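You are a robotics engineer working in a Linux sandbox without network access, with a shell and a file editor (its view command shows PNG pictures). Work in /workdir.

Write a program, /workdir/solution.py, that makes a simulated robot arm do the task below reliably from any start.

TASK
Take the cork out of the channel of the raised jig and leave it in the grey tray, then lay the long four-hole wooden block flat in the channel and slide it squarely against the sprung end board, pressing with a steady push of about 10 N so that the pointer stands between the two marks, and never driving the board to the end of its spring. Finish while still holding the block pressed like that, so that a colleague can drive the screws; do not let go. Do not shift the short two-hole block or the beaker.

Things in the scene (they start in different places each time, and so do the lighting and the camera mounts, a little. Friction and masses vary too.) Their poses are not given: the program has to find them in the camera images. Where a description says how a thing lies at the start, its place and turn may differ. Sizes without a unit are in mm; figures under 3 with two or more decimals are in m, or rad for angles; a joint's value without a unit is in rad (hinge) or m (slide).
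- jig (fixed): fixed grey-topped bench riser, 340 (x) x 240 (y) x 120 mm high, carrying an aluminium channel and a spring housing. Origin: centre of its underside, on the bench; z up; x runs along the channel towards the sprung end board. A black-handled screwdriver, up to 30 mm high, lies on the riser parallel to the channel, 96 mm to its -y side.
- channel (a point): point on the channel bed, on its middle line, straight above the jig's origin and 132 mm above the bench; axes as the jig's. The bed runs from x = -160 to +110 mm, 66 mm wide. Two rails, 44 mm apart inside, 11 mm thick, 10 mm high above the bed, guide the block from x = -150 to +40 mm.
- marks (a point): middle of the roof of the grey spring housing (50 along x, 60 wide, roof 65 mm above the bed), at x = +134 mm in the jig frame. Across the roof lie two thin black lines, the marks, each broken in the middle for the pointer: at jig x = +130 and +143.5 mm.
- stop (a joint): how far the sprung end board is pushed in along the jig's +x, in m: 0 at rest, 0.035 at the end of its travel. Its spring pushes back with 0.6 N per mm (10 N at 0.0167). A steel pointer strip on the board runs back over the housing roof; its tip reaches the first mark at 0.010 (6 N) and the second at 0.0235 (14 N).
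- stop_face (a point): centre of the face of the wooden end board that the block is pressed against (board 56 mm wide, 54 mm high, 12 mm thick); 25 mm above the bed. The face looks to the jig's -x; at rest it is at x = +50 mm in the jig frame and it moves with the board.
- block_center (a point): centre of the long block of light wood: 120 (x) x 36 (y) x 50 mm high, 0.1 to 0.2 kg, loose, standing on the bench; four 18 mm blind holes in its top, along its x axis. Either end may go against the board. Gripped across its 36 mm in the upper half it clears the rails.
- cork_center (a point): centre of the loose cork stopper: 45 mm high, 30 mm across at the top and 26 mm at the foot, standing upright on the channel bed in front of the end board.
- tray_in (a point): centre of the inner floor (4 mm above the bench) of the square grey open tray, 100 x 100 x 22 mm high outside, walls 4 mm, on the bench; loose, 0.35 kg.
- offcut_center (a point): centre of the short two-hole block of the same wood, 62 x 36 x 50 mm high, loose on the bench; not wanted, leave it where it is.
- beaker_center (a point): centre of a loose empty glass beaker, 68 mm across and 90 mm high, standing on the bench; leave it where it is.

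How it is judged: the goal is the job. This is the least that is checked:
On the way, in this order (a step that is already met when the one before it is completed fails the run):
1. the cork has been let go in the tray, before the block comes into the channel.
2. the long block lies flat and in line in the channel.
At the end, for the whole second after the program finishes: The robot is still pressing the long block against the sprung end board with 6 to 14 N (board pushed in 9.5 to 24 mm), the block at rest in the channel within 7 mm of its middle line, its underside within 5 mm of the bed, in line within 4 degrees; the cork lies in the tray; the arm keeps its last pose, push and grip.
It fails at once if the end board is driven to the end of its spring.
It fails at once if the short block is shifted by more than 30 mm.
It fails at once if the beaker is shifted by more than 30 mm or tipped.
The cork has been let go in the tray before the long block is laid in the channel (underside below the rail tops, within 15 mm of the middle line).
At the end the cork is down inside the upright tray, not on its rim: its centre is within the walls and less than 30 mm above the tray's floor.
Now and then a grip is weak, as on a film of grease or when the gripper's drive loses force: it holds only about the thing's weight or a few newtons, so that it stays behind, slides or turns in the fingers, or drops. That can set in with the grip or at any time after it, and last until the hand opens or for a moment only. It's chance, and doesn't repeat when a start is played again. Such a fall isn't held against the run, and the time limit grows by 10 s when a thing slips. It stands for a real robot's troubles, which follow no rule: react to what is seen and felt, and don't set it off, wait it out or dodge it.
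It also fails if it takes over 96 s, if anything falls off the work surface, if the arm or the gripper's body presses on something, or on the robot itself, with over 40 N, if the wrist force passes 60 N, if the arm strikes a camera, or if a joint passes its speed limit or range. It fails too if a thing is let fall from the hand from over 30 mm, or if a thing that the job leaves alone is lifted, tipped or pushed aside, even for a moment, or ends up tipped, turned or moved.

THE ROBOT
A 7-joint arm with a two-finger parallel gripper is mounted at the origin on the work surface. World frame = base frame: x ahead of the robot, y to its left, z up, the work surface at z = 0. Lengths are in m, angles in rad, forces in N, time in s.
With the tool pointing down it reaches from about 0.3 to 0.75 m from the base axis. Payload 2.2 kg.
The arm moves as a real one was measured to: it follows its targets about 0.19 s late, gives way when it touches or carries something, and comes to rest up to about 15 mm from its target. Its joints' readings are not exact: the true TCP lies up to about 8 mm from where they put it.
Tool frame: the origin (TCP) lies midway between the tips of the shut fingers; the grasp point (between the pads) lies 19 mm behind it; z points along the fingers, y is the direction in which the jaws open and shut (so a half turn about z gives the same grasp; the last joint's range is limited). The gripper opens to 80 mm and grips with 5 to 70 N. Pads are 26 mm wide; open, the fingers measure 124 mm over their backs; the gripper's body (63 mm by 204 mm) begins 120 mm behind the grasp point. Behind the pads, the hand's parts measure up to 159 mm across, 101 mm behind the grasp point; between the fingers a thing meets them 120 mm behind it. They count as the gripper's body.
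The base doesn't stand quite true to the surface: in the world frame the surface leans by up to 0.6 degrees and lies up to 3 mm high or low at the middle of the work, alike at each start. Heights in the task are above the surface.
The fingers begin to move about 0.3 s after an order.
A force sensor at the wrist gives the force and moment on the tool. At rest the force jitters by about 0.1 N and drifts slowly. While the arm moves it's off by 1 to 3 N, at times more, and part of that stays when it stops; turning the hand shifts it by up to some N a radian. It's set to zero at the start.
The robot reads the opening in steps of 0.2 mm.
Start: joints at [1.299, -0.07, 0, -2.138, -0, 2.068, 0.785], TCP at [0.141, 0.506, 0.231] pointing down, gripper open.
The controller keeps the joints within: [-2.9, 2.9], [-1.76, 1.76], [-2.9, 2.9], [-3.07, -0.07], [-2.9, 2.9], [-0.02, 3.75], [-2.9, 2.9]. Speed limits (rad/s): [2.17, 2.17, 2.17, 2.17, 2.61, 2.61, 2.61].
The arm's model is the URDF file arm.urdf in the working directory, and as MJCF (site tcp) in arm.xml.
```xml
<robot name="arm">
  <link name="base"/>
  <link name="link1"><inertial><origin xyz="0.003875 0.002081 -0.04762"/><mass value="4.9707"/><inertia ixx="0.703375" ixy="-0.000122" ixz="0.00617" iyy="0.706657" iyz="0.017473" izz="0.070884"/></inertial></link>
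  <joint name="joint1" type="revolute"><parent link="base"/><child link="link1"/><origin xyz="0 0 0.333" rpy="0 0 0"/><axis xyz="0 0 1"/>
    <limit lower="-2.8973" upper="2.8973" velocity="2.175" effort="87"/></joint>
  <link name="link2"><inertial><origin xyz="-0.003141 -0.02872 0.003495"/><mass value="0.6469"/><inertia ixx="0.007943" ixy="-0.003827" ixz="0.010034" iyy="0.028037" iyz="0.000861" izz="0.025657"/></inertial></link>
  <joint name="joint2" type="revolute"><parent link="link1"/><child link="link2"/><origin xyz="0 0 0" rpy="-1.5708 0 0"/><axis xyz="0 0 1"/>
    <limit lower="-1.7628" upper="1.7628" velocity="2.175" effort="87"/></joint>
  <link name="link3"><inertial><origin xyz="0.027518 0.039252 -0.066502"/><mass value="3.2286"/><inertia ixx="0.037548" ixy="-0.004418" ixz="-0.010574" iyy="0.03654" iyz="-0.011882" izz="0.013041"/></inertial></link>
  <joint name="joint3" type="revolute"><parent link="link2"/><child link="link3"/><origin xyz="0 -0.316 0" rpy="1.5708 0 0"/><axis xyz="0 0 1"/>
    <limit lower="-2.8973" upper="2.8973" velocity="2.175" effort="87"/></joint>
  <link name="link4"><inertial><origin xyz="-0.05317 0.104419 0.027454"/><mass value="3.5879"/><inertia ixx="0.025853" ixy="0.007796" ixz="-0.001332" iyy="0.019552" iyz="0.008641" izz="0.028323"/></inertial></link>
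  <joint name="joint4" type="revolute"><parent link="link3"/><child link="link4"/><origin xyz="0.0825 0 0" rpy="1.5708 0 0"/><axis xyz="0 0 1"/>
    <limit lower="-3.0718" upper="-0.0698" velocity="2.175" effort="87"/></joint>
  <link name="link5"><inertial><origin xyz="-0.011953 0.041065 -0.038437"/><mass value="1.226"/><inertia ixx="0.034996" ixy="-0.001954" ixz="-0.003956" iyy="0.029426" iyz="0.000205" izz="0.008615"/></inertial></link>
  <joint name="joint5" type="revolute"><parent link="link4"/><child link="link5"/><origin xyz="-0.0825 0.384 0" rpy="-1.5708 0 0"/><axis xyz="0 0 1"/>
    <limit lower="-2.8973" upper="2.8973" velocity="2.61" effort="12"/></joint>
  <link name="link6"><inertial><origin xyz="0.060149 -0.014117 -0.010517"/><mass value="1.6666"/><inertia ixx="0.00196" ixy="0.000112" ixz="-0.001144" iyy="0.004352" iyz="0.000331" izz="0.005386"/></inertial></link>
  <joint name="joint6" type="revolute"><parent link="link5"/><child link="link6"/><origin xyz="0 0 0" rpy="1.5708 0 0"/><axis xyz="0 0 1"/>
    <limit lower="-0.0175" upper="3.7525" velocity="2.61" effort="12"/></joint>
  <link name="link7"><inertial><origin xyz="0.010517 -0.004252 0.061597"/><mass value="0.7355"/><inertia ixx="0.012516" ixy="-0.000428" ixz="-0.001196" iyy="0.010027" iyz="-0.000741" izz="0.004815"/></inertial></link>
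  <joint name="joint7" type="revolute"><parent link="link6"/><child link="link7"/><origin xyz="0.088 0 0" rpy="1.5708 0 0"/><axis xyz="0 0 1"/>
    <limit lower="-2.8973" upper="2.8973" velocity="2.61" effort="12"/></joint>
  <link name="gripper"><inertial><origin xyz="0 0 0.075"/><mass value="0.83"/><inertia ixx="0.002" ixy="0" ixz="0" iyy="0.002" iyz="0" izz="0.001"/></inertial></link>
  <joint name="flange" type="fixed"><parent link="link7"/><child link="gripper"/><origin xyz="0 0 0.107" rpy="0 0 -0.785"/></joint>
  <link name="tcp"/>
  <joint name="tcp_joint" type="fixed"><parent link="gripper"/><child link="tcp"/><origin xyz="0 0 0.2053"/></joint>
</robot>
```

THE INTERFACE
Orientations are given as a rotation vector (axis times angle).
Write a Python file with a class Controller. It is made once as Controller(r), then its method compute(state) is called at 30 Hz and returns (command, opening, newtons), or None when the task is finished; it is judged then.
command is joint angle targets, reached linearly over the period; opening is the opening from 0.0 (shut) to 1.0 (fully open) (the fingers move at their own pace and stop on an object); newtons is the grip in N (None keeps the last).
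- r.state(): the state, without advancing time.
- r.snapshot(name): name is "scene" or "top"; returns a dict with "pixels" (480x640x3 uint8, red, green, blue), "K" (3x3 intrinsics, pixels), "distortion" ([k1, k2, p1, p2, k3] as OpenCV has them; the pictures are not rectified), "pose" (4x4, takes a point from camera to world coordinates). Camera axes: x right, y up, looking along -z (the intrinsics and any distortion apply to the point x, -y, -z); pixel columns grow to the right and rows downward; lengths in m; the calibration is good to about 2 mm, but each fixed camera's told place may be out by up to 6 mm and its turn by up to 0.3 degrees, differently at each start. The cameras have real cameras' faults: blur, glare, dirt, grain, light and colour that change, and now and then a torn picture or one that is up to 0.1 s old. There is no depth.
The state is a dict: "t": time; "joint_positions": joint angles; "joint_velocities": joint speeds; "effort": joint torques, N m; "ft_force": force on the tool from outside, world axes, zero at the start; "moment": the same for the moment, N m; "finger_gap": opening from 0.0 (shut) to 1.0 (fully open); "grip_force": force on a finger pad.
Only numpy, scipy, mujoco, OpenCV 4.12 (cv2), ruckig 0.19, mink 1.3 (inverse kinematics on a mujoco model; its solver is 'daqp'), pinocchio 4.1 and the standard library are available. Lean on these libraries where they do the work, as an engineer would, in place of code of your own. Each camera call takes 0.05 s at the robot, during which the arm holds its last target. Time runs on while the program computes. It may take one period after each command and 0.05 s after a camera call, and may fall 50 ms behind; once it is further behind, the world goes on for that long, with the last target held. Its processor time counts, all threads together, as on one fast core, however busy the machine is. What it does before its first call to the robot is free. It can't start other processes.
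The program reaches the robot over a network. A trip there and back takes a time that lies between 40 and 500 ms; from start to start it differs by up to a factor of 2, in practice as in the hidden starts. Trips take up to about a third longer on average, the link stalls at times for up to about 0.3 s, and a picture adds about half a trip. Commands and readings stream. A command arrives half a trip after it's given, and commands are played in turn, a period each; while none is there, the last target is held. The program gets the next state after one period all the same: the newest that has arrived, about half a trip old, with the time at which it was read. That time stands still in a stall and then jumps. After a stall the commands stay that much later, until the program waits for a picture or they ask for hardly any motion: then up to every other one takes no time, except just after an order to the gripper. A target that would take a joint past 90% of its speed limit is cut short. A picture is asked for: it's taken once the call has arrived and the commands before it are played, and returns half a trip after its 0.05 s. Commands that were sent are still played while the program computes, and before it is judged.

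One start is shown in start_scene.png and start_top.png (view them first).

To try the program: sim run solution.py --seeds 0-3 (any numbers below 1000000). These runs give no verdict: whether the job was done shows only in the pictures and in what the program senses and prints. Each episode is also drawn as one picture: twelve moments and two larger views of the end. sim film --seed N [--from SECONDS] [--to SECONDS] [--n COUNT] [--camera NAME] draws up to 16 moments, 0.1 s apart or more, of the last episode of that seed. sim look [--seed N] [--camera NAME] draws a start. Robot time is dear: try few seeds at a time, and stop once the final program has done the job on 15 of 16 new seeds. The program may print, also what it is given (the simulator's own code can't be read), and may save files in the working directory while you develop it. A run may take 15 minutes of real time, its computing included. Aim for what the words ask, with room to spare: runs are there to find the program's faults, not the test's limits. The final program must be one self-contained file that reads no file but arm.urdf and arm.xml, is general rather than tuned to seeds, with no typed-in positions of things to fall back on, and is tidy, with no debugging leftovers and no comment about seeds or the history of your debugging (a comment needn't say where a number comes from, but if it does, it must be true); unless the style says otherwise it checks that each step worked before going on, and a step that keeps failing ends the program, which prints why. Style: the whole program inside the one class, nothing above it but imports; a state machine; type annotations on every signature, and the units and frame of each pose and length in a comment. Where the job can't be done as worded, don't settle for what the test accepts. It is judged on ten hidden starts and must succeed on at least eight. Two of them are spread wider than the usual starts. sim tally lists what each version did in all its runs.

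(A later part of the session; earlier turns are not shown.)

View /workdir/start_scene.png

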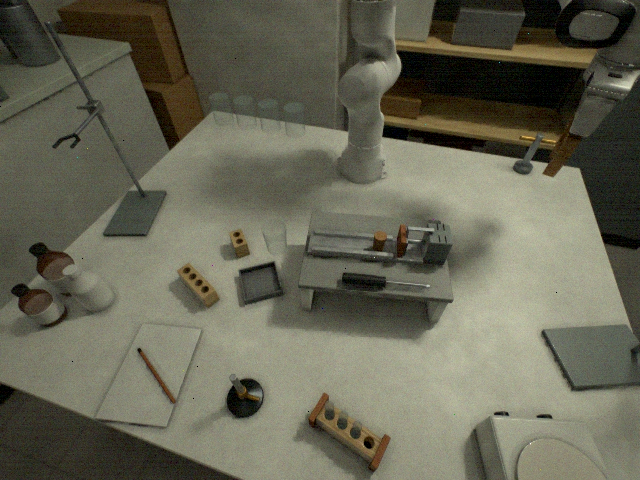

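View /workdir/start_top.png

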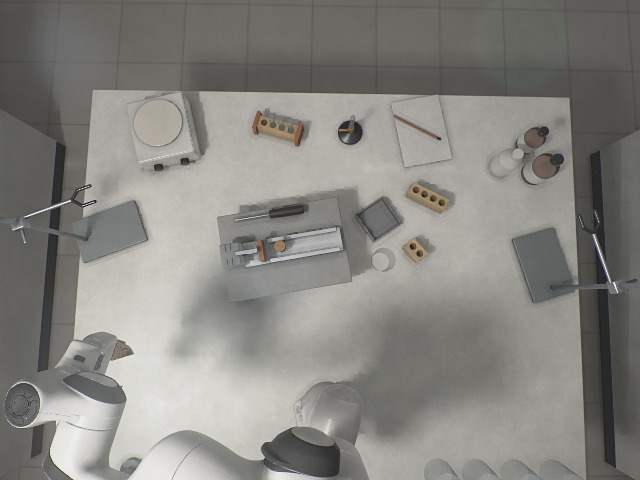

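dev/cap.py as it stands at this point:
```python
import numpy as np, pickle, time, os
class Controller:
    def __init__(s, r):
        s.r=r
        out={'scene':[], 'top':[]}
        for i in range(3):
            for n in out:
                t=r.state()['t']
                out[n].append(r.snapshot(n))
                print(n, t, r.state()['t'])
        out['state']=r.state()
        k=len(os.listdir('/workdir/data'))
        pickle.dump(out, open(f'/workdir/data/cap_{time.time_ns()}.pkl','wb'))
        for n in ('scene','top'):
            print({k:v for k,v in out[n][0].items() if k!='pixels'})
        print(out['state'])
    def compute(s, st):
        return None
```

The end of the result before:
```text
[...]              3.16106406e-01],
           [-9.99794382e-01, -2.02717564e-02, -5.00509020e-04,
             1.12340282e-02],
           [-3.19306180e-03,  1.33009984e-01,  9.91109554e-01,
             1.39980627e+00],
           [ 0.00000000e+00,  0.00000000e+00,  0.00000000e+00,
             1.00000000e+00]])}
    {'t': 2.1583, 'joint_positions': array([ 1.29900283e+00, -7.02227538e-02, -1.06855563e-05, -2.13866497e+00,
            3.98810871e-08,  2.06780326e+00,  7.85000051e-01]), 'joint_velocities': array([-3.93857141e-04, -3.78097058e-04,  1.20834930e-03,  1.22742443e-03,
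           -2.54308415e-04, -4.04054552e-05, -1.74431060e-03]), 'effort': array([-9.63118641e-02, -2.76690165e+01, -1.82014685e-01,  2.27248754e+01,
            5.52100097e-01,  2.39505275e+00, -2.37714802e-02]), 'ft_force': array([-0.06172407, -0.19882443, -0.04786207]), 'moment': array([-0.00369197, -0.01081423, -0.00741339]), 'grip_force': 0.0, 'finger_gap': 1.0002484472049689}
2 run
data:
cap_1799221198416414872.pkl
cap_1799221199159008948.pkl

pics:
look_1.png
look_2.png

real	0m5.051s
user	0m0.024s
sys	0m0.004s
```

```bash
cd /workdir; sed -i 's/range(3)/range(2)/; /print(/d; /for n in (.scene.,.top.):/d' dev/cap.py; sim run dev/cap.py --seeds 2-19 | grep seed; ls data | cat -n | tail -3; 
cat > dev/mont.py <<'E'
import pickle,glob,cv2,numpy as np
fs=sorted(glob.glob('data/cap_*.pkl'))
for name in ('top','scene'):
  for part in range(2):
    ims=[]
    for f in fs[part*10:part*10+12]:
        d=pickle.load(open(f,'rb'))
        im=d[name][0]['pixels'][:,:,::-1]
        im=im[80:380,100:540] if name=='top' else im[130:430,110:550]
        ims.append(im)
    while len(ims)<12: ims.append(ims[0]*0)
    cv2.imwrite(f'pics/m_{name}{part}.png',np.vstack([np.hstack(ims[i*4:i*4+4]) for i in range(3)]))
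E
python dev/mont.py
```

View /workdir/pics/m_top0.png

View /workdir/pics/m_scene0.png

```text
seed 2: ran (3.33 s)
seed 3: ran (2.7 s)
seed 4: ran (3.63 s)
seed 5: ran (3.47 s)
seed 6: ran (3.68 s)
seed 7: ran (2.79 s)
seed 8: ran (3.13 s)
seed 9: ran (3.33 s)
seed 10: ran (3.58 s)
seed 11: ran (3.3 s)
seed 12: ran (2.94 s)
seed 13: ran (3.65 s)
seed 14: ran (3.11 s)
seed 15: ran (3.38 s)
seed 16: ran (3.77 s)
seed 17: ran (3.15 s)
seed 18: ran (2.91 s)
seed 19: ran (3.78 s)
    18	cap_1799221233924837633.pkl
    19	cap_1799221236124118650.pkl
    20	cap_1799221236818183235.pkl
```

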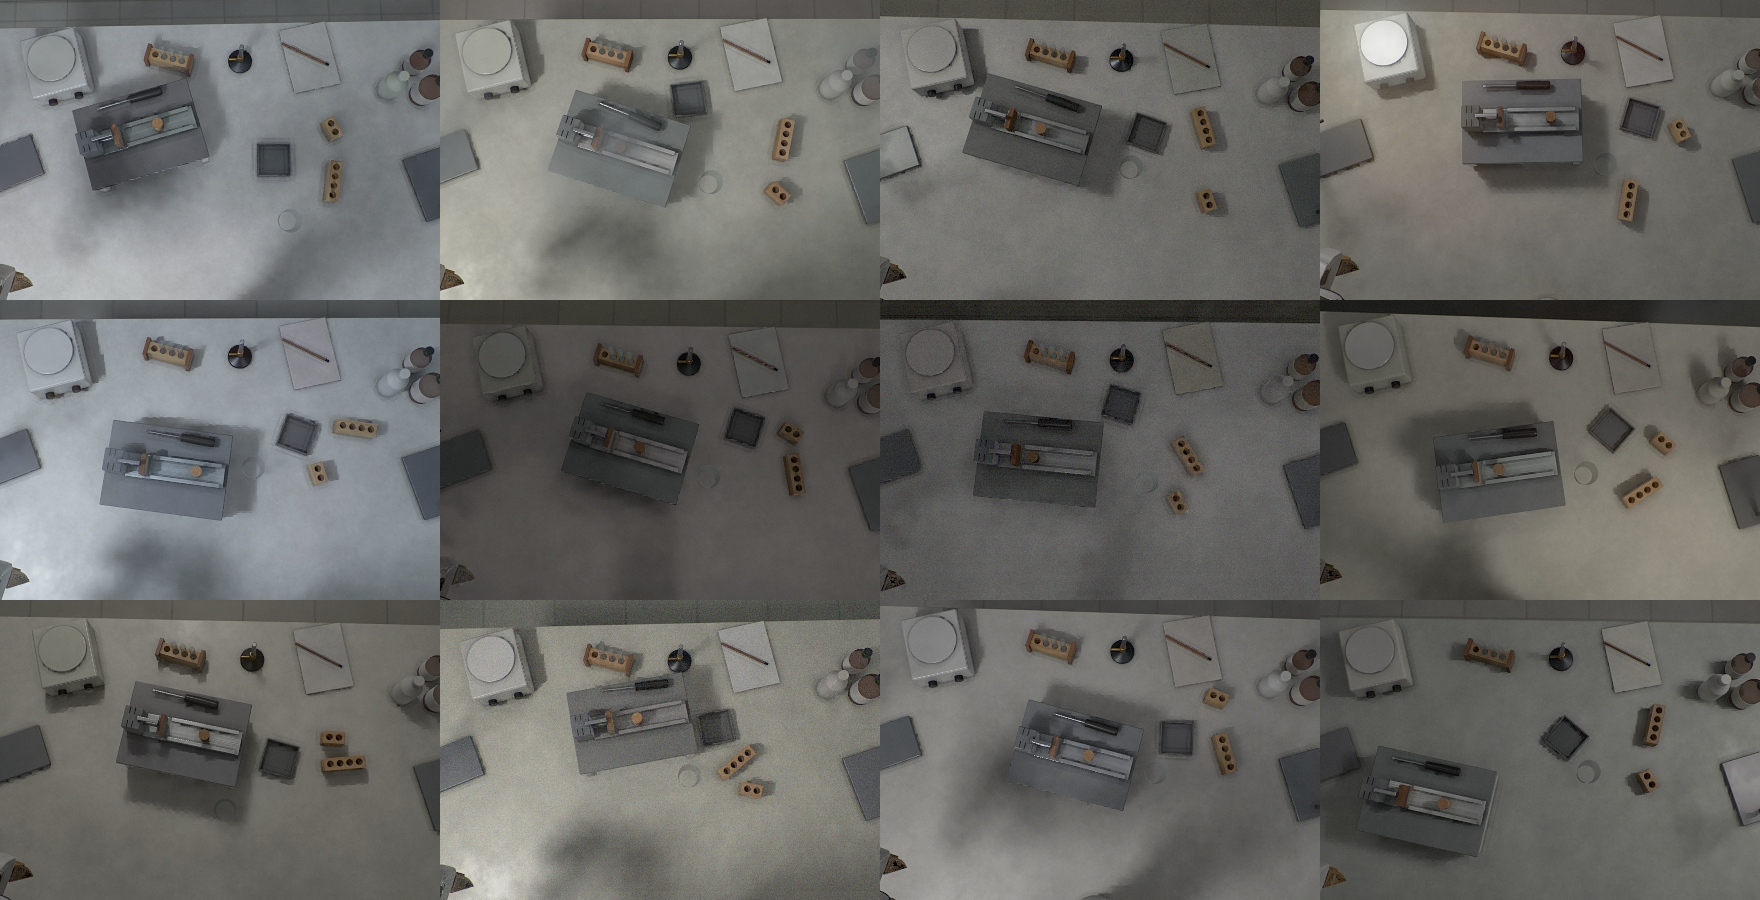

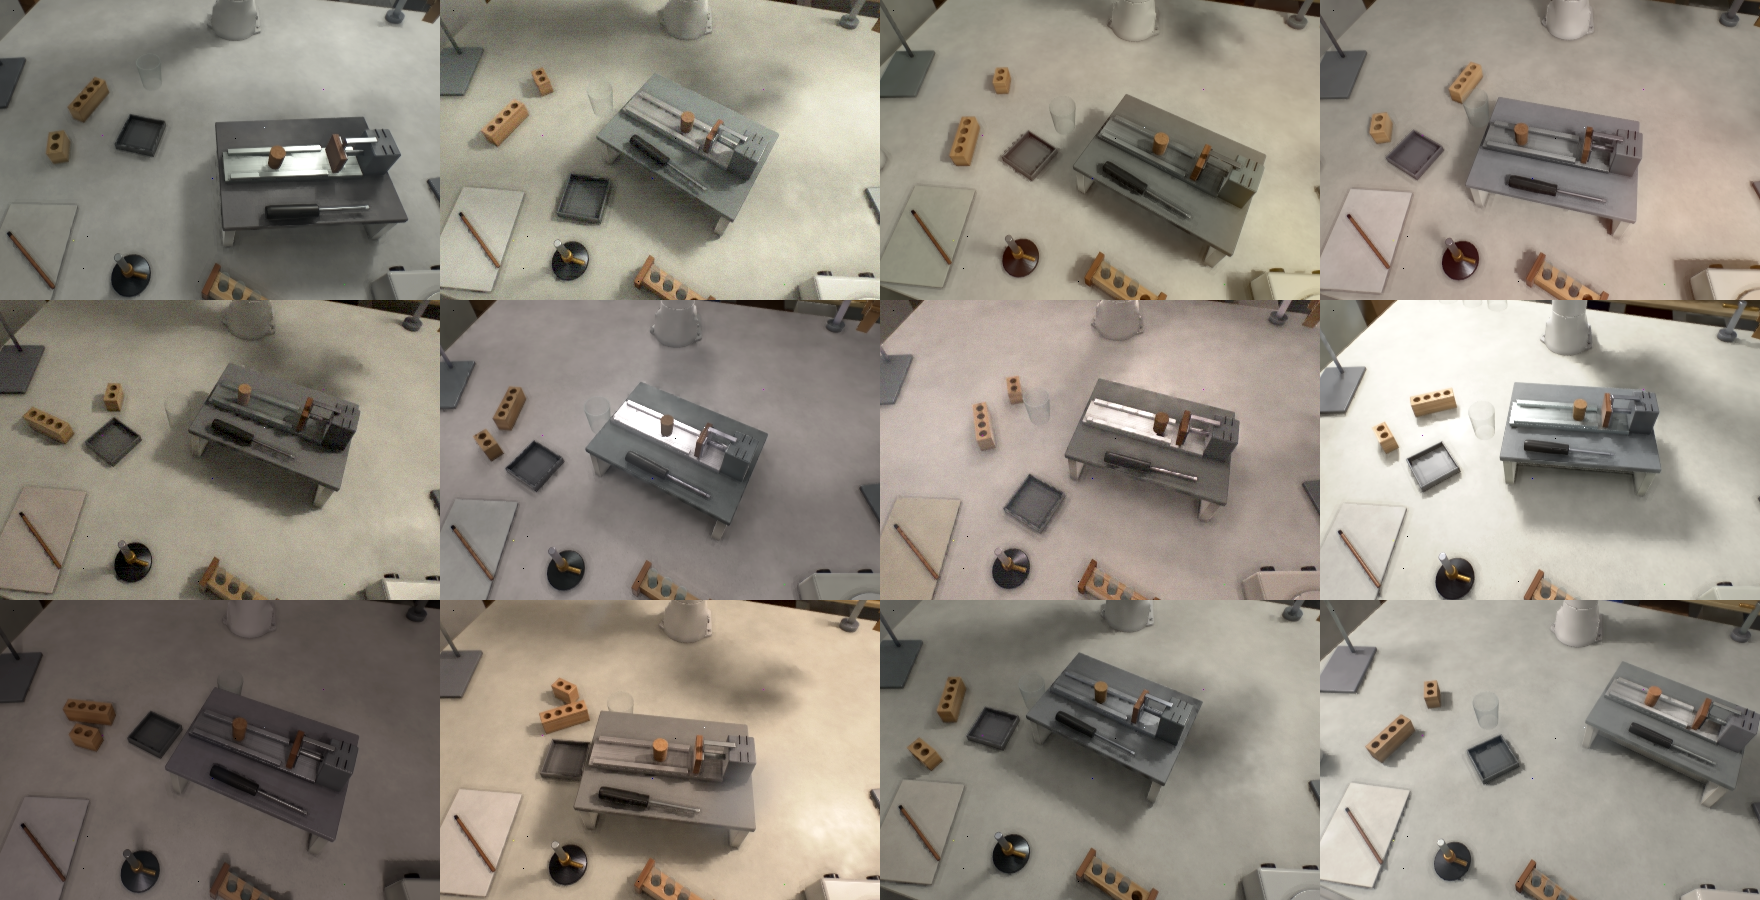

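View /workdir/pics/m_top1.png

```bash
cd /workdir; cat > dev/zoom.py <<'E'
import pickle,glob,cv2,numpy as np
fs=sorted(glob.glob('data/cap_*.pkl'))
rows=[]
for i in (3,8):
    d=pickle.load(open(fs[i],'rb'))
    a=np.mean([s['pixels'] for s in d['top']],0)[140:320,200:500,::-1]
    b=np.mean([s['pixels'] for s in d['scene']],0)[185:365,170:470,::-1]
    rows.append(np.hstack([cv2.resize(np.clip(x*200/np.percentile(x,90),0,255).astype(np.uint8),None,fx=3,fy=3,interpolation=cv2.INTER_CUBIC) for x in (a,b)]))
cv2.imwrite('pics/z.png',np.vstack(rows))
E
python dev/zoom.py
```

View /workdir/pics/z.png

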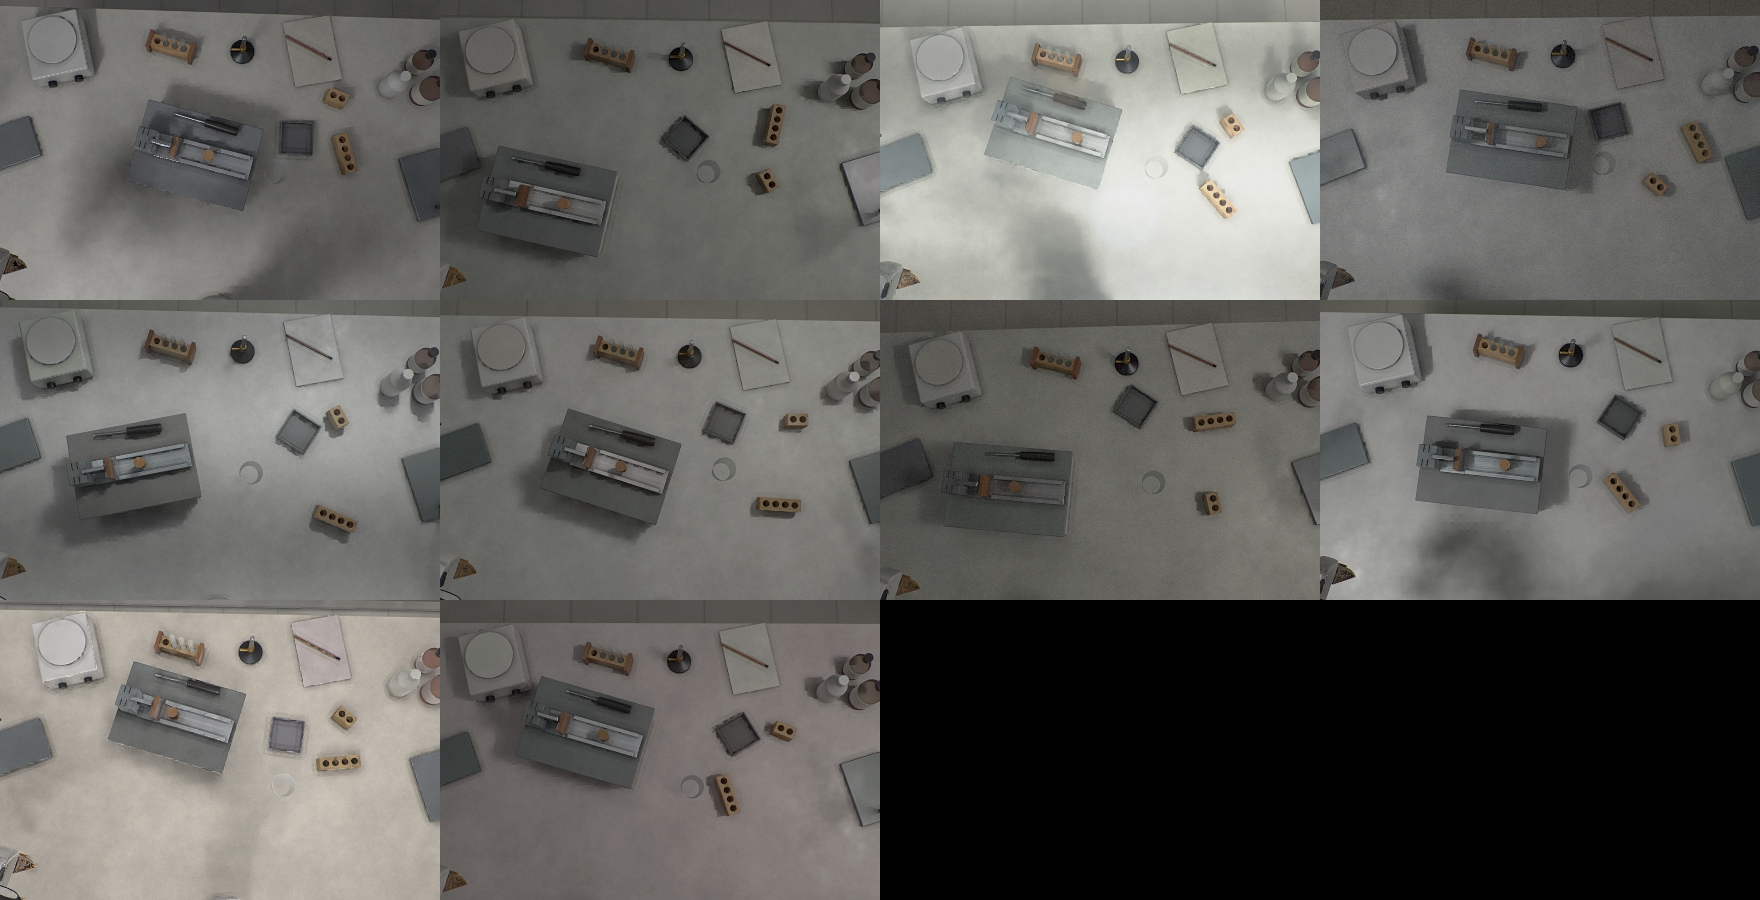

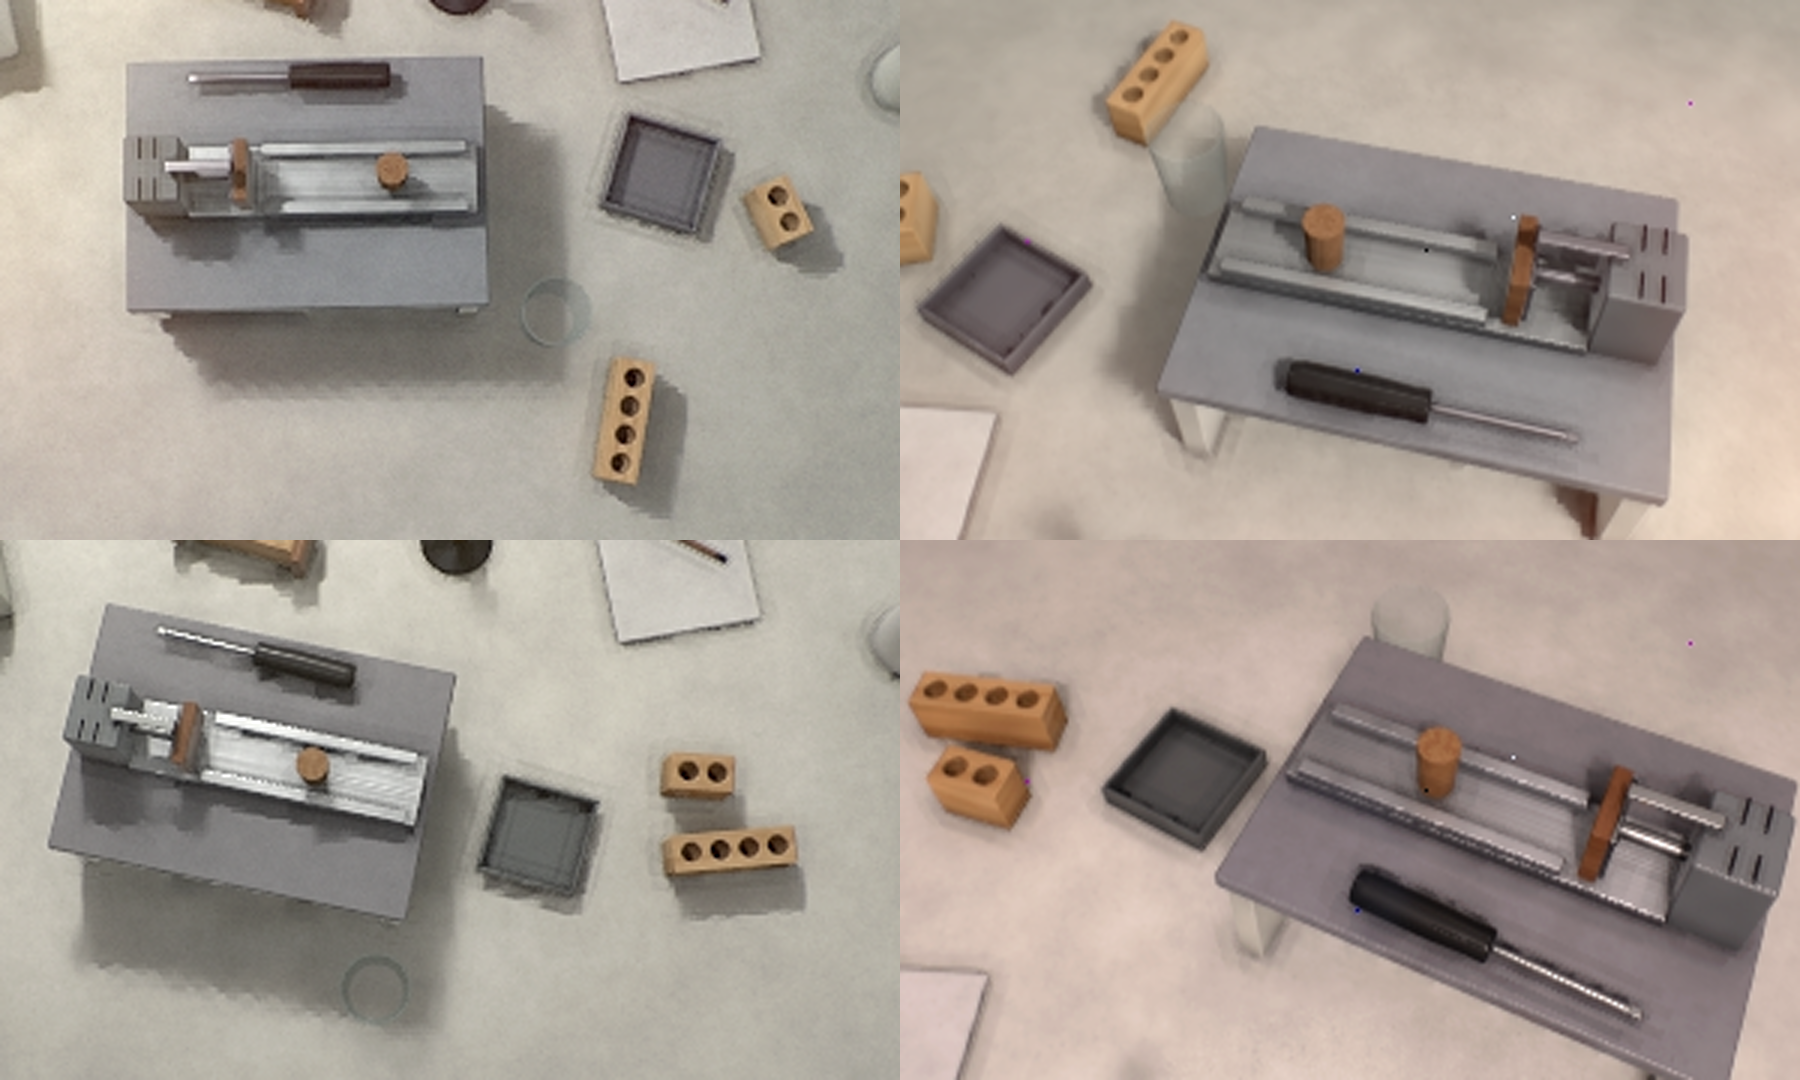

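```bash
cd /workdir; cat > dev/diff.py <<'E'
import pickle,glob,cv2,numpy as np
fs=sorted(glob.glob('data/cap_*.pkl'))
for i,f in enumerate(fs):
    d=pickle.load(open(f,'rb'))
    o=[]
    for n in ('top','scene'):
        a,b=[cv2.cvtColor(s['pixels'],cv2.COLOR_RGB2GRAY).astype(np.float32) for s in d[n][:2]]
        sh=[cv2.phaseCorrelate(a[k:k+120],b[k:k+120])[0] for k in (0,120,240,360)]
        o.append(f"{n} mean {a.mean():.0f} {b.mean():.0f} sd {np.std(a-b*a.mean()/b.mean()):.1f} sh {np.abs(sh).max():.2f} eye {d[n][0]['pose'][:3,3].round(2)} same {np.allclose(d[n][0]['pose'],d[n][1]['pose'])}")
    print(i,*o)
E
python dev/diff.py; python -c "
import cv2
a=cv2.imread('pics/look_1.png')[0:180,480:640];b=cv2.imread('start_top.png')[290:470,0:160]
import numpy as np
cv2.imwrite('pics/z.png',cv2.resize(np.hstack([a,b]),None,fx=5,fy=5,interpolation=cv2.INTER_CUBIC))"
```

View /workdir/pics/z.png

```text
0 top mean 113 113 sd 1.6 sh 0.01 eye [0.32 0.01 1.4 ] same True scene mean 103 102 sd 1.0 sh 0.01 eye [0.94 0.12 0.7 ] same True
1 top mean 111 95 sd 2.1 sh 0.02 eye [0.33 0.   1.38] same True scene mean 131 135 sd 20.8 sh 0.04 eye [0.94 0.14 0.74] same True
2 top mean 83 84 sd 4.6 sh 0.03 eye [0.33 0.03 1.41] same True scene mean 119 119 sd 2.0 sh 0.01 eye [0.96 0.15 0.73] same True
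3 top mean 90 77 sd 2.7 sh 0.01 eye [0.34 0.01 1.41] same True scene mean 126 125 sd 4.2 sh 0.01 eye [0.96 0.13 0.73] same True
4 top mean 112 98 sd 1.9 sh 0.01 eye [0.33 0.02 1.39] same True scene mean 105 106 sd 6.3 sh 0.04 eye [0.95 0.13 0.73] same True
5 top mean 61 75 sd 3.2 sh 0.02 eye [ 0.32 -0.    1.4 ] same True scene mean 100 100 sd 9.1 sh 0.02 eye [0.96 0.16 0.73] same True
6 top mean 69 88 sd 6.1 sh 0.08 eye [ 0.35 -0.    1.39] same True scene mean 122 123 sd 4.4 sh 0.02 eye [0.94 0.14 0.73] same True
7 top mean 77 77 sd 7.9 sh 0.01 eye [0.35 0.02 1.4 ] same True scene mean 149 148 sd 0.6 sh 0.01 eye [0.97 0.14 0.7 ] same True
8 top mean 84 107 sd 1.7 sh 0.03 eye [0.31 0.   1.38] same True scene mean 67 67 sd 0.9 sh 0.01 eye [0.93 0.12 0.7 ] same True
9 top mean 106 139 sd 7.8 sh 0.03 eye [0.33 0.01 1.4 ] same True scene mean 131 133 sd 1.5 sh 0.02 eye [0.95 0.15 0.71] same True
10 top mean 93 99 sd 2.1 sh 0.02 eye [0.35 0.   1.41] same True scene mean 105 106 sd 1.1 sh 0.01 eye [0.94 0.15 0.72] same True
11 top mean 77 101 sd 2.2 sh 0.06 eye [0.34 0.02 1.39] same True scene mean 129 129 sd 2.0 sh 0.01 eye [0.95 0.15 0.74] same True
12 top mean 166 166 sd 11.3 sh 0.02 eye [0.32 0.   1.41] same True scene mean 83 82 sd 0.6 sh 0.01 eye [0.93 0.16 0.72] same True
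13 top mean 81 78 sd 4.7 sh 0.03 eye [0.35 0.01 1.41] same True scene mean 130 130 sd 1.4 sh 0.01 eye [0.96 0.14 0.73] same True
14 top mean 103 98 sd 17.1 sh 0.02 eye [0.35 0.01 1.4 ] same True scene mean 114 114 sd 6.2 sh 0.05 eye [0.96 0.13 0.72] same True
15 top mean 93 94 sd 1.8 sh 0.02 eye [0.32 0.02 1.41] same True scene mean 75 76 sd 2.9 sh 0.02 eye [0.94 0.12 0.71] same True
16 top mean 80 71 sd 4.0 sh 0.03 eye [ 0.33 -0.01  1.4 ] same True scene mean 96 96 sd 1.8 sh 0.01 eye [0.96 0.14 0.71] same True
17 top mean 96 96 sd 2.5 sh 0.04 eye [0.35 0.02 1.39] same True scene mean 127 127 sd 2.1 sh 0.02 eye [0.95 0.13 0.72] same True
18 top mean 140 137 sd 2.2 sh 0.05 eye [ 0.34 -0.01  1.4 ] same True scene mean 81 81 sd 11.4 sh 0.02 eye [0.95 0.15 0.71] same True
19 top mean 87 87 sd 1.7 sh 0.04 eye [0.35 0.   1.4 ] same True scene mean 128 127 sd 2.2 sh 0.01 eye [0.97 0.14 0.72] same True
```

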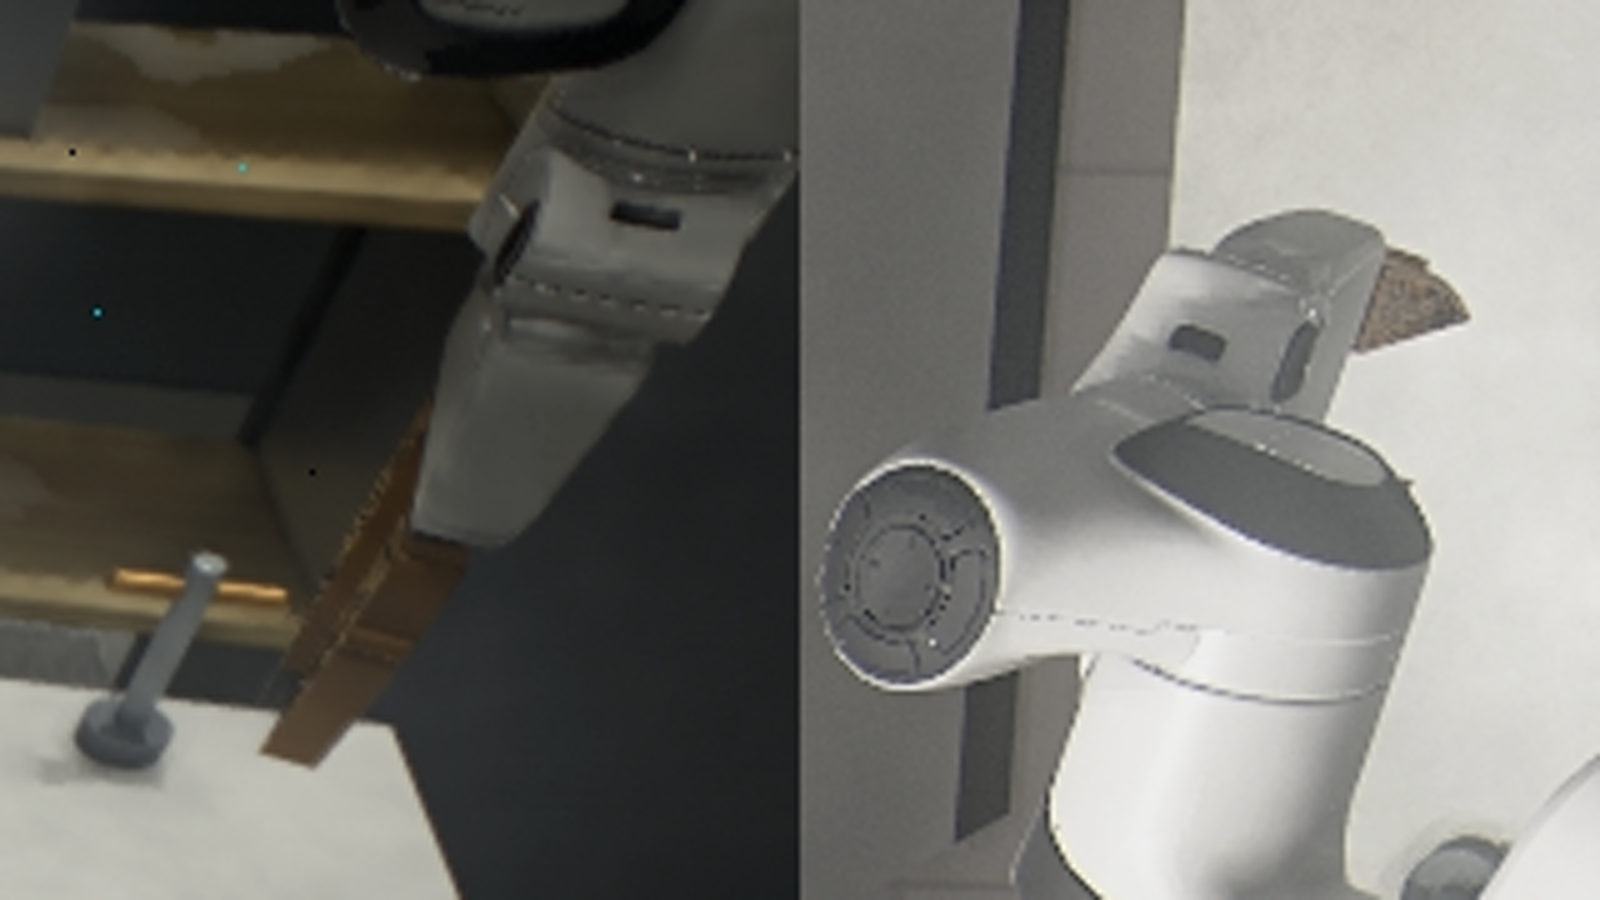

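```bash
cd /workdir; cat > dev/vis.py <<'E'
import itertools
import cv2, numpy as np
from scipy.spatial.transform import Rotation
cv2.setNumThreads(1)
class V:
    SAMPLES=6
    def view(self, shots):
        s=shots[0]
        rgb=np.mean([x['pixels']*(128.0/x['pixels'].mean()) for x in shots],axis=0).astype(np.float32)
        rgb=cv2.undistort(rgb,s['K'],s['distortion'])
        log=np.log(cv2.GaussianBlur(rgb,(0,0),0.7)+12.0)
        grey=log.mean(axis=2)
        wood=log[...,0]-log[...,2]
        wood-=np.median(wood[160:400:4,160:480:4])
        both=np.dstack([grey,wood])
        slope=np.dstack([cv2.Sobel(both,-1,1,0,scale=1/8),cv2.Sobel(both,-1,0,1,scale=1/8)])
        P=s['K']@np.diag([1.,-1.,-1.])@np.linalg.inv(s['pose'])[:3]
        return dict(P=P,eye=s['pose'][:3,3],grey=grey,wood=wood,slope=slope,rgb=rgb)
    def line(self,a,b,piece=0.04):
        a,b=np.array(a,float),np.array(b,float)
        n=max(1,round(np.linalg.norm(b-a)/piece))
        return [np.linspace(a+(b-a)*i/n,a+(b-a)*(i+1)/n,self.SAMPLES+1) for i in range(n)]
    def ring(self,c,r,arcs=4):
        out=[]
        for i in range(arcs):
            t=np.linspace(i,i+1,self.SAMPLES+1)*2*np.pi/arcs
            out.append(np.array(c)+r*np.stack([np.cos(t),np.sin(t),0*t],1))
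        return out
    def rect(self,x0,x1,y0,y1,z,piece=0.04):
        c=[(x0,y0,z),(x1,y0,z),(x1,y1,z),(x0,y1,z)]
        return [p for i in range(4) for p in self.line(c[i-1],c[i],piece)]
    def poses(self,xyzyaw):
        a=np.atleast_2d(xyzyaw); T=np.tile(np.eye(4),(len(a),1,1))
        T[:,:3,:3]=Rotation.from_rotvec(a[:,3:4]*[0,0,1]).as_matrix(); T[:,:3,3]=a[:,:3]
        return T
    def contrast(self,view,model,T):
        M=(view['P']@T).astype(np.float32)
        pts=np.concatenate([model,np.ones_like(model[...,:1])],-1).reshape(-1,4).T.astype(np.float32)
        h=M@pts
        u=(h[:,0]/h[:,2]).reshape(len(T),len(model),-1); v=(h[:,1]/h[:,2]).reshape(u.shape)
        du,dv=np.diff(u),np.diff(v)
        g=cv2.remap(view['slope'],(u[...,1:]-du/2).reshape(len(T),-1),(v[...,1:]-dv/2).reshape(len(T),-1),cv2.INTER_LINEAR).reshape(*du.shape,4)
        L=np.hypot(du,dv).sum(-1)+1e-6
        a=(g[...,0]*dv-g[...,2]*du).sum(-1)/L; b=(g[...,1]*dv-g[...,3]*du).sum(-1)/L
        return np.hypot(a,b)
    def score(self,view,model,T):
        return np.log1p(self.contrast(view,model,T)/0.02).mean(-1)
    def fit(self,view,model,pose,reach,turn,step=0.002,tstep=0.03):
        best=np.array(pose,float)
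        steps=np.array([step,step,0,tstep if turn else 0])
        counts=[round(reach/step)]*2+[0,round(turn/tstep)]
        for _ in range(4):
            grid=np.array(list(itertools.product(*[range(-c,c+1) for c in counts])))
            cand=best+grid*steps
            sc=self.score(view,model,self.poses(cand))
            best=cand[sc.argmax()]
            steps=steps/2; counts=[min(c,2) for c in counts]
        return best,sc.max()
    X0,Y0,CELL=0.15,-0.6,0.004
    def plan(self,view,key,z):
        H=view['P']@np.array([[self.CELL,0,self.X0],[0,self.CELL,self.Y0],[0,0,z],[0,0,1]])
        return cv2.warpPerspective(view[key],H,(190,310),flags=cv2.INTER_LINEAR|cv2.WARP_INVERSE_MAP,borderMode=cv2.BORDER_REPLICATE)
    def search(self,img,patches,size,yaws,edges):
        n=int(size/self.CELL)|1
        def grad(a): return np.dstack([cv2.Sobel(a,-1,1,0,scale=1/8),cv2.Sobel(a,-1,0,1,scale=1/8)])
        if edges:
            img=grad(img); img=img/(np.linalg.norm(img,axis=2,keepdims=True)+0.03)
        gx,gy=np.meshgrid(*[(np.arange(n)-n//2)*self.CELL]*2)
        best=np.full((img.shape[0]-n+1,img.shape[1]-n+1),-9,np.float32); arg=np.zeros_like(best)
        for yaw in yaws:
            x=np.cos(yaw)*gx+np.sin(yaw)*gy; y=-np.sin(yaw)*gx+np.cos(yaw)*gy
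            t=np.zeros((n,n),np.float32)
            for cx,cy,hx,hy,val in patches:
                d=np.maximum(abs(x-cx)-hx,abs(y-cy)-hy) if hy else np.hypot(x-cx,y-cy)-hx
                t+=val*np.clip(0.5-d/self.CELL,0,1)
            if edges:
                t=grad(t); r=cv2.matchTemplate(img,t/np.linalg.norm(t,axis=2).sum(),cv2.TM_CCORR)
            else: r=cv2.matchTemplate(img,t,cv2.TM_CCOEFF_NORMED)
            arg[r>best]=yaw; best=np.maximum(best,r)
        out=[]
        for _ in range(4):
            j,i=np.unravel_index(best.argmax(),best.shape)
            out.append((np.array([self.X0+(i+n//2)*self.CELL,self.Y0+(j+n//2)*self.CELL,0,arg[j,i]]),best[j,i]))
            cv2.circle(best,(int(i),int(j)),12,-9,-1)
        return out
    def models(self):
        m={}
        j=self.rect(-.17,.17,-.12,.12,.12,0.06)
        for y in (-.033,-.022,.022,.033): j+=self.line((-.15,y,.142),(.04,y,.142),0.06)
        j+=self.rect(.109,.159,-.03,.03,.197,0.06)+self.rect(.05,.062,-.028,.028,.184,0.06)[::2]
        m['jig']=j
        m['block']=self.rect(-.06,.06,-.018,.018,.05)+[a for x in (-.042,-.014,.014,.042) for a in self.ring((x,0,.05),.009,2)]
        m['offcut']=self.rect(-.031,.031,-.018,.018,.05)+[a for x in (-.014,.014) for a in self.ring((x,0,.05),.009,2)]
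        m['tray']=self.rect(-.05,.05,-.05,.05,.022)
        m['cork']=self.ring((0,0,.045),.015)
        return {k:np.array(v) for k,v in m.items()}
def draw(im,view,model,T,k,col=(0,255,0),o=(0,0)):
    for seg in model:
        h=(view['P']@T@np.c_[seg,np.ones(len(seg))].T); uv=(h[:2]/h[2]).T
        for p in (uv[1:]+uv[:-1])/2:
            cv2.circle(im,tuple(np.round(((p-o)+.5)*k-.5).astype(int)),1,col,-1)
if __name__=='__main__':
    import pickle,glob,time
    v=V(); M=v.models(); ims=[]
    for i,f in enumerate(sorted(glob.glob('data/cap_*.pkl'))):
        d=pickle.load(open(f,'rb')); t0=time.process_time()
        top,sc=v.view(d['top'][:2]),v.view(d['scene'][:2])
        c={}
        c['jig']=v.search(v.plan(top,'grey',.12),[(0,0,.17,.12,-1)],.43,np.radians(np.arange(0,180,3)),True)
        c['tray']=v.search(v.plan(top,'grey',.022),[(0,0,.05,.05,-1)],.16,np.radians(np.arange(0,90,6)),True)
        w=v.plan(top,'wood',.05)
        c['block']=v.search(w,[(0,0,.06,.02,1)],.16,np.radians(np.arange(0,180,6)),True)
        c['offcut']=v.search(w,[(0,0,.033,.02,1)],.1,np.radians(np.arange(0,180,10)),True)
        print(i,round(time.process_time()-t0,2))
        for k in c:
            print('  ',k,*[f"({p[0]:.3f} {p[1]:.3f} {np.degrees(p[3]):.0f}) {s:.2f}" for p,s in c[k][:3]])
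E
python dev/vis.py
```

```text
0 0.74
   jig (0.566 0.240 105) 0.56 (0.502 0.224 105) 0.46 (0.506 0.276 15) 0.41
   tray (0.498 -0.144 0) 0.85 (0.630 0.408 18) 0.58 (0.474 0.364 12) 0.57
   block (0.426 -0.312 168) 0.75 (0.810 0.160 78) 0.56 (0.474 -0.324 162) 0.37
   offcut (0.586 -0.316 20) 0.67 (0.398 -0.308 170) 0.60 (0.450 -0.316 170) 0.60
1 0.65
   jig (0.566 0.040 69) 0.32 (0.538 -0.032 6) 0.29 (0.390 0.092 162) 0.28
   tray (0.690 -0.084 0) 0.76 (0.662 0.224 78) 0.45 (0.826 0.108 66) 0.44
   block (0.554 -0.356 168) 0.68 (0.814 0.148 78) 0.43 (0.418 -0.316 48) 0.40
   offcut (0.402 -0.336 50) 0.71 (0.526 -0.348 160) 0.59 (0.574 -0.360 170) 0.56
2 0.71
   jig (0.578 0.196 75) 0.61 (0.550 0.092 75) 0.54 (0.566 0.148 75) 0.46
   tray (0.594 -0.140 72) 0.80 (0.590 -0.332 6) 0.46 (0.638 0.344 84) 0.43
   block (0.606 -0.304 12) 0.70 (0.822 0.148 78) 0.54 (0.602 0.228 78) 0.44
   offcut (0.386 -0.308 20) 0.72 (0.618 0.272 160) 0.60 (0.630 -0.300 10) 0.58
3 0.77
   jig (0.514 0.008 93) 0.48 (0.658 0.084 93) 0.43 (0.510 0.076 93) 0.42
   tray (0.614 -0.276 72) 0.63 (0.338 -0.240 78) 0.48 (0.610 -0.044 0) 0.48
   block (0.366 -0.232 174) 0.73 (0.806 0.148 78) 0.54 (0.694 0.048 90) 0.37
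   offcut (0.574 -0.384 30) 0.64 (0.814 -0.068 60) 0.61 (0.338 -0.228 170) 0.58
4 0.7
   jig (0.458 0.152 81) 0.50 (0.458 0.076 87) 0.39 (0.466 0.200 81) 0.29
   tray (0.566 -0.228 66) 0.81 (0.518 0.076 78) 0.47 (0.442 0.032 84) 0.45
   block (0.578 -0.400 84) 0.69 (0.810 0.148 72) 0.46 (0.582 -0.352 84) 0.39
   offcut (0.446 -0.280 20) 0.67 (0.574 -0.428 80) 0.58 (0.582 -0.364 90) 0.57
5 0.71
   jig (0.522 0.108 75) 0.52 (0.462 0.124 75) 0.44 (0.590 0.088 75) 0.40
   tray (0.606 -0.232 72) 0.85 (0.498 0.264 72) 0.48 (0.510 -0.012 78) 0.47
   block (0.462 -0.368 6) 0.72 (0.802 0.148 78) 0.50 (0.534 -0.368 174) 0.43
   offcut (0.582 -0.360 60) 0.69 (0.482 -0.364 10) 0.58 (0.826 0.204 0) 0.56
6 0.69
   jig (0.494 0.172 84) 0.71 (0.570 0.164 84) 0.47 (0.490 0.120 84) 0.44
   tray (0.674 -0.060 72) 0.81 (0.434 0.324 84) 0.55 (0.414 0.060 0) 0.54
   block (0.518 -0.256 30) 0.73 (0.810 0.144 78) 0.51 (0.406 -0.212 30) 0.41
   offcut (0.378 -0.228 30) 0.71 (0.506 -0.264 20) 0.59 (0.826 0.208 0) 0.56
7 0.75
   jig (0.454 0.112 99) 0.57 (0.526 0.124 99) 0.43 (0.514 0.176 102) 0.42
   tray (0.598 -0.216 48) 0.71 (0.402 -0.028 12) 0.53 (0.610 0.056 0) 0.50
   block (0.406 -0.304 126) 0.68 (0.814 0.144 78) 0.51 (0.570 -0.344 54) 0.43
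   offcut (0.554 -0.368 60) 0.67 (0.390 -0.276 120) 0.57 (0.418 -0.320 110) 0.56
8 0.7
   jig (0.458 0.104 81) 0.50 (0.518 0.188 168) 0.43 (0.498 0.076 174) 0.42
   tray (0.506 -0.148 78) 0.71 (0.642 0.096 78) 0.51 (0.418 0.256 84) 0.50
   block (0.494 -0.328 96) 0.75 (0.806 0.148 78) 0.54 (0.566 -0.276 90) 0.45
   offcut (0.566 -0.300 90) 0.77 (0.490 -0.296 100) 0.63 (0.494 -0.348 100) 0.61
9 0.72
   jig (0.606 0.088 99) 0.52 (0.618 0.008 99) 0.43 (0.598 0.136 99) 0.40
   tray (0.606 -0.164 12) 0.72 (0.686 0.236 12) 0.52 (0.710 0.028 6) 0.48
   block (0.494 -0.216 126) 0.71 (0.818 0.152 72) 0.47 (0.406 -0.280 78) 0.41
   offcut (0.414 -0.256 80) 0.70 (0.514 -0.240 130) 0.59 (0.474 -0.192 130) 0.59
10 0.68
   jig (0.550 0.052 78) 0.37 (0.470 0.064 81) 0.35 (0.538 -0.004 75) 0.35
   tray (0.550 -0.232 0) 0.81 (0.822 0.132 78) 0.48 (0.462 -0.056 78) 0.47
   block (0.502 -0.368 12) 0.69 (0.810 0.148 78) 0.49 (0.670 -0.320 78) 0.38
   offcut (0.666 -0.340 70) 0.68 (0.830 0.208 0) 0.58 (0.482 -0.372 20) 0.56
11 0.69
   jig (0.370 0.408 84) 0.39 (0.362 0.324 78) 0.38 (0.450 0.304 78) 0.34
   tray (0.566 -0.068 48) 0.69 (0.438 0.304 78) 0.48 (0.266 0.232 78) 0.45
   block (0.602 -0.328 168) 0.70 (0.814 0.148 84) 0.50 (0.650 -0.344 162) 0.39
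   offcut (0.434 -0.304 30) 0.69 (0.390 0.404 170) 0.67 (0.574 -0.324 170) 0.65
12 0.69
   jig (0.566 0.156 72) 0.50 (0.634 0.136 72) 0.37 (0.502 0.180 72) 0.33
   tray (0.534 -0.268 54) 0.79 (0.822 0.188 78) 0.44 (0.470 0.068 72) 0.43
   block (0.374 -0.320 42) 0.66 (0.802 0.144 72) 0.44 (0.410 -0.288 42) 0.38
   offcut (0.598 -0.372 30) 0.60 (0.354 -0.336 40) 0.59 (0.394 -0.304 40) 0.58
13 0.67
   jig (0.546 0.092 81) 0.63 (0.534 0.020 81) 0.54 (0.554 0.140 81) 0.42
   tray (0.614 -0.196 12) 0.78 (0.582 0.236 78) 0.44 (0.554 -0.460 12) 0.44
   block (0.546 -0.452 24) 0.64 (0.818 0.152 78) 0.56 (0.434 -0.304 54) 0.41
   offcut (0.418 -0.324 50) 0.72 (0.830 0.196 70) 0.55 (0.570 -0.444 30) 0.55
14 0.67
   jig (0.430 0.244 102) 0.49 (0.378 0.236 102) 0.47 (0.366 0.284 102) 0.42
   tray (0.562 -0.224 60) 0.61 (0.530 0.232 12) 0.53 (0.482 0.136 12) 0.51
   block (0.310 -0.332 66) 0.72 (0.810 0.152 72) 0.57 (0.446 0.284 108) 0.39
   offcut (0.610 -0.340 30) 0.63 (0.298 -0.360 70) 0.60 (0.322 -0.300 70) 0.59
15 0.72
   jig (0.450 0.168 72) 0.54 (0.394 0.188 72) 0.47 (0.530 0.144 72) 0.40
   tray (0.602 -0.164 66) 0.66 (0.430 0.052 72) 0.47 (0.810 0.208 60) 0.45
   block (0.358 -0.316 84) 0.71 (0.810 0.152 78) 0.53 (0.602 -0.352 102) 0.43
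   offcut (0.606 -0.372 90) 0.68 (0.358 -0.284 90) 0.62 (0.358 -0.336 90) 0.59
16 0.7
   jig (0.422 0.280 84) 0.56 (0.430 0.348 84) 0.42 (0.438 0.408 84) 0.39
   tray (0.674 -0.088 54) 0.70 (0.334 0.180 84) 0.49 (0.490 0.216 84) 0.47
   block (0.614 -0.316 96) 0.73 (0.806 0.140 78) 0.49 (0.618 -0.364 96) 0.43
   offcut (0.438 0.364 170) 0.71 (0.374 -0.300 10) 0.68 (0.610 -0.284 100) 0.67
17 0.71
   jig (0.462 0.192 84) 0.47 (0.454 0.124 90) 0.36 (0.502 0.136 72) 0.30
   tray (0.618 -0.204 54) 0.83 (0.562 0.332 0) 0.51 (0.482 0.296 78) 0.49
   block (0.390 -0.204 36) 0.75 (0.806 0.156 78) 0.57 (0.538 -0.344 174) 0.37
   offcut (0.562 -0.348 0) 0.67 (0.406 -0.192 40) 0.61 (0.366 -0.224 40) 0.59
18 0.68
   jig (0.590 0.152 75) 0.66 (0.650 0.136 75) 0.43 (0.526 0.168 75) 0.43
   tray (0.558 -0.168 84) 0.78 (0.566 0.312 72) 0.49 (0.574 0.036 72) 0.45
   block (0.474 -0.316 96) 0.68 (0.806 0.180 60) 0.43 (0.478 -0.364 96) 0.35
   offcut (0.606 -0.336 50) 0.63 (0.478 -0.348 100) 0.57 (0.470 -0.288 100) 0.56
19 0.68
   jig (0.570 0.220 72) 0.49 (0.578 0.280 78) 0.42 (0.554 0.172 78) 0.38
   tray (0.590 -0.228 30) 0.68 (0.478 0.124 78) 0.45 (0.630 0.084 78) 0.42
   block (0.406 -0.188 18) 0.73 (0.814 0.156 78) 0.54 (0.602 -0.336 66) 0.43
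   offcut (0.594 -0.356 70) 0.72 (0.422 -0.184 20) 0.61 (0.618 0.292 160) 0.61
```

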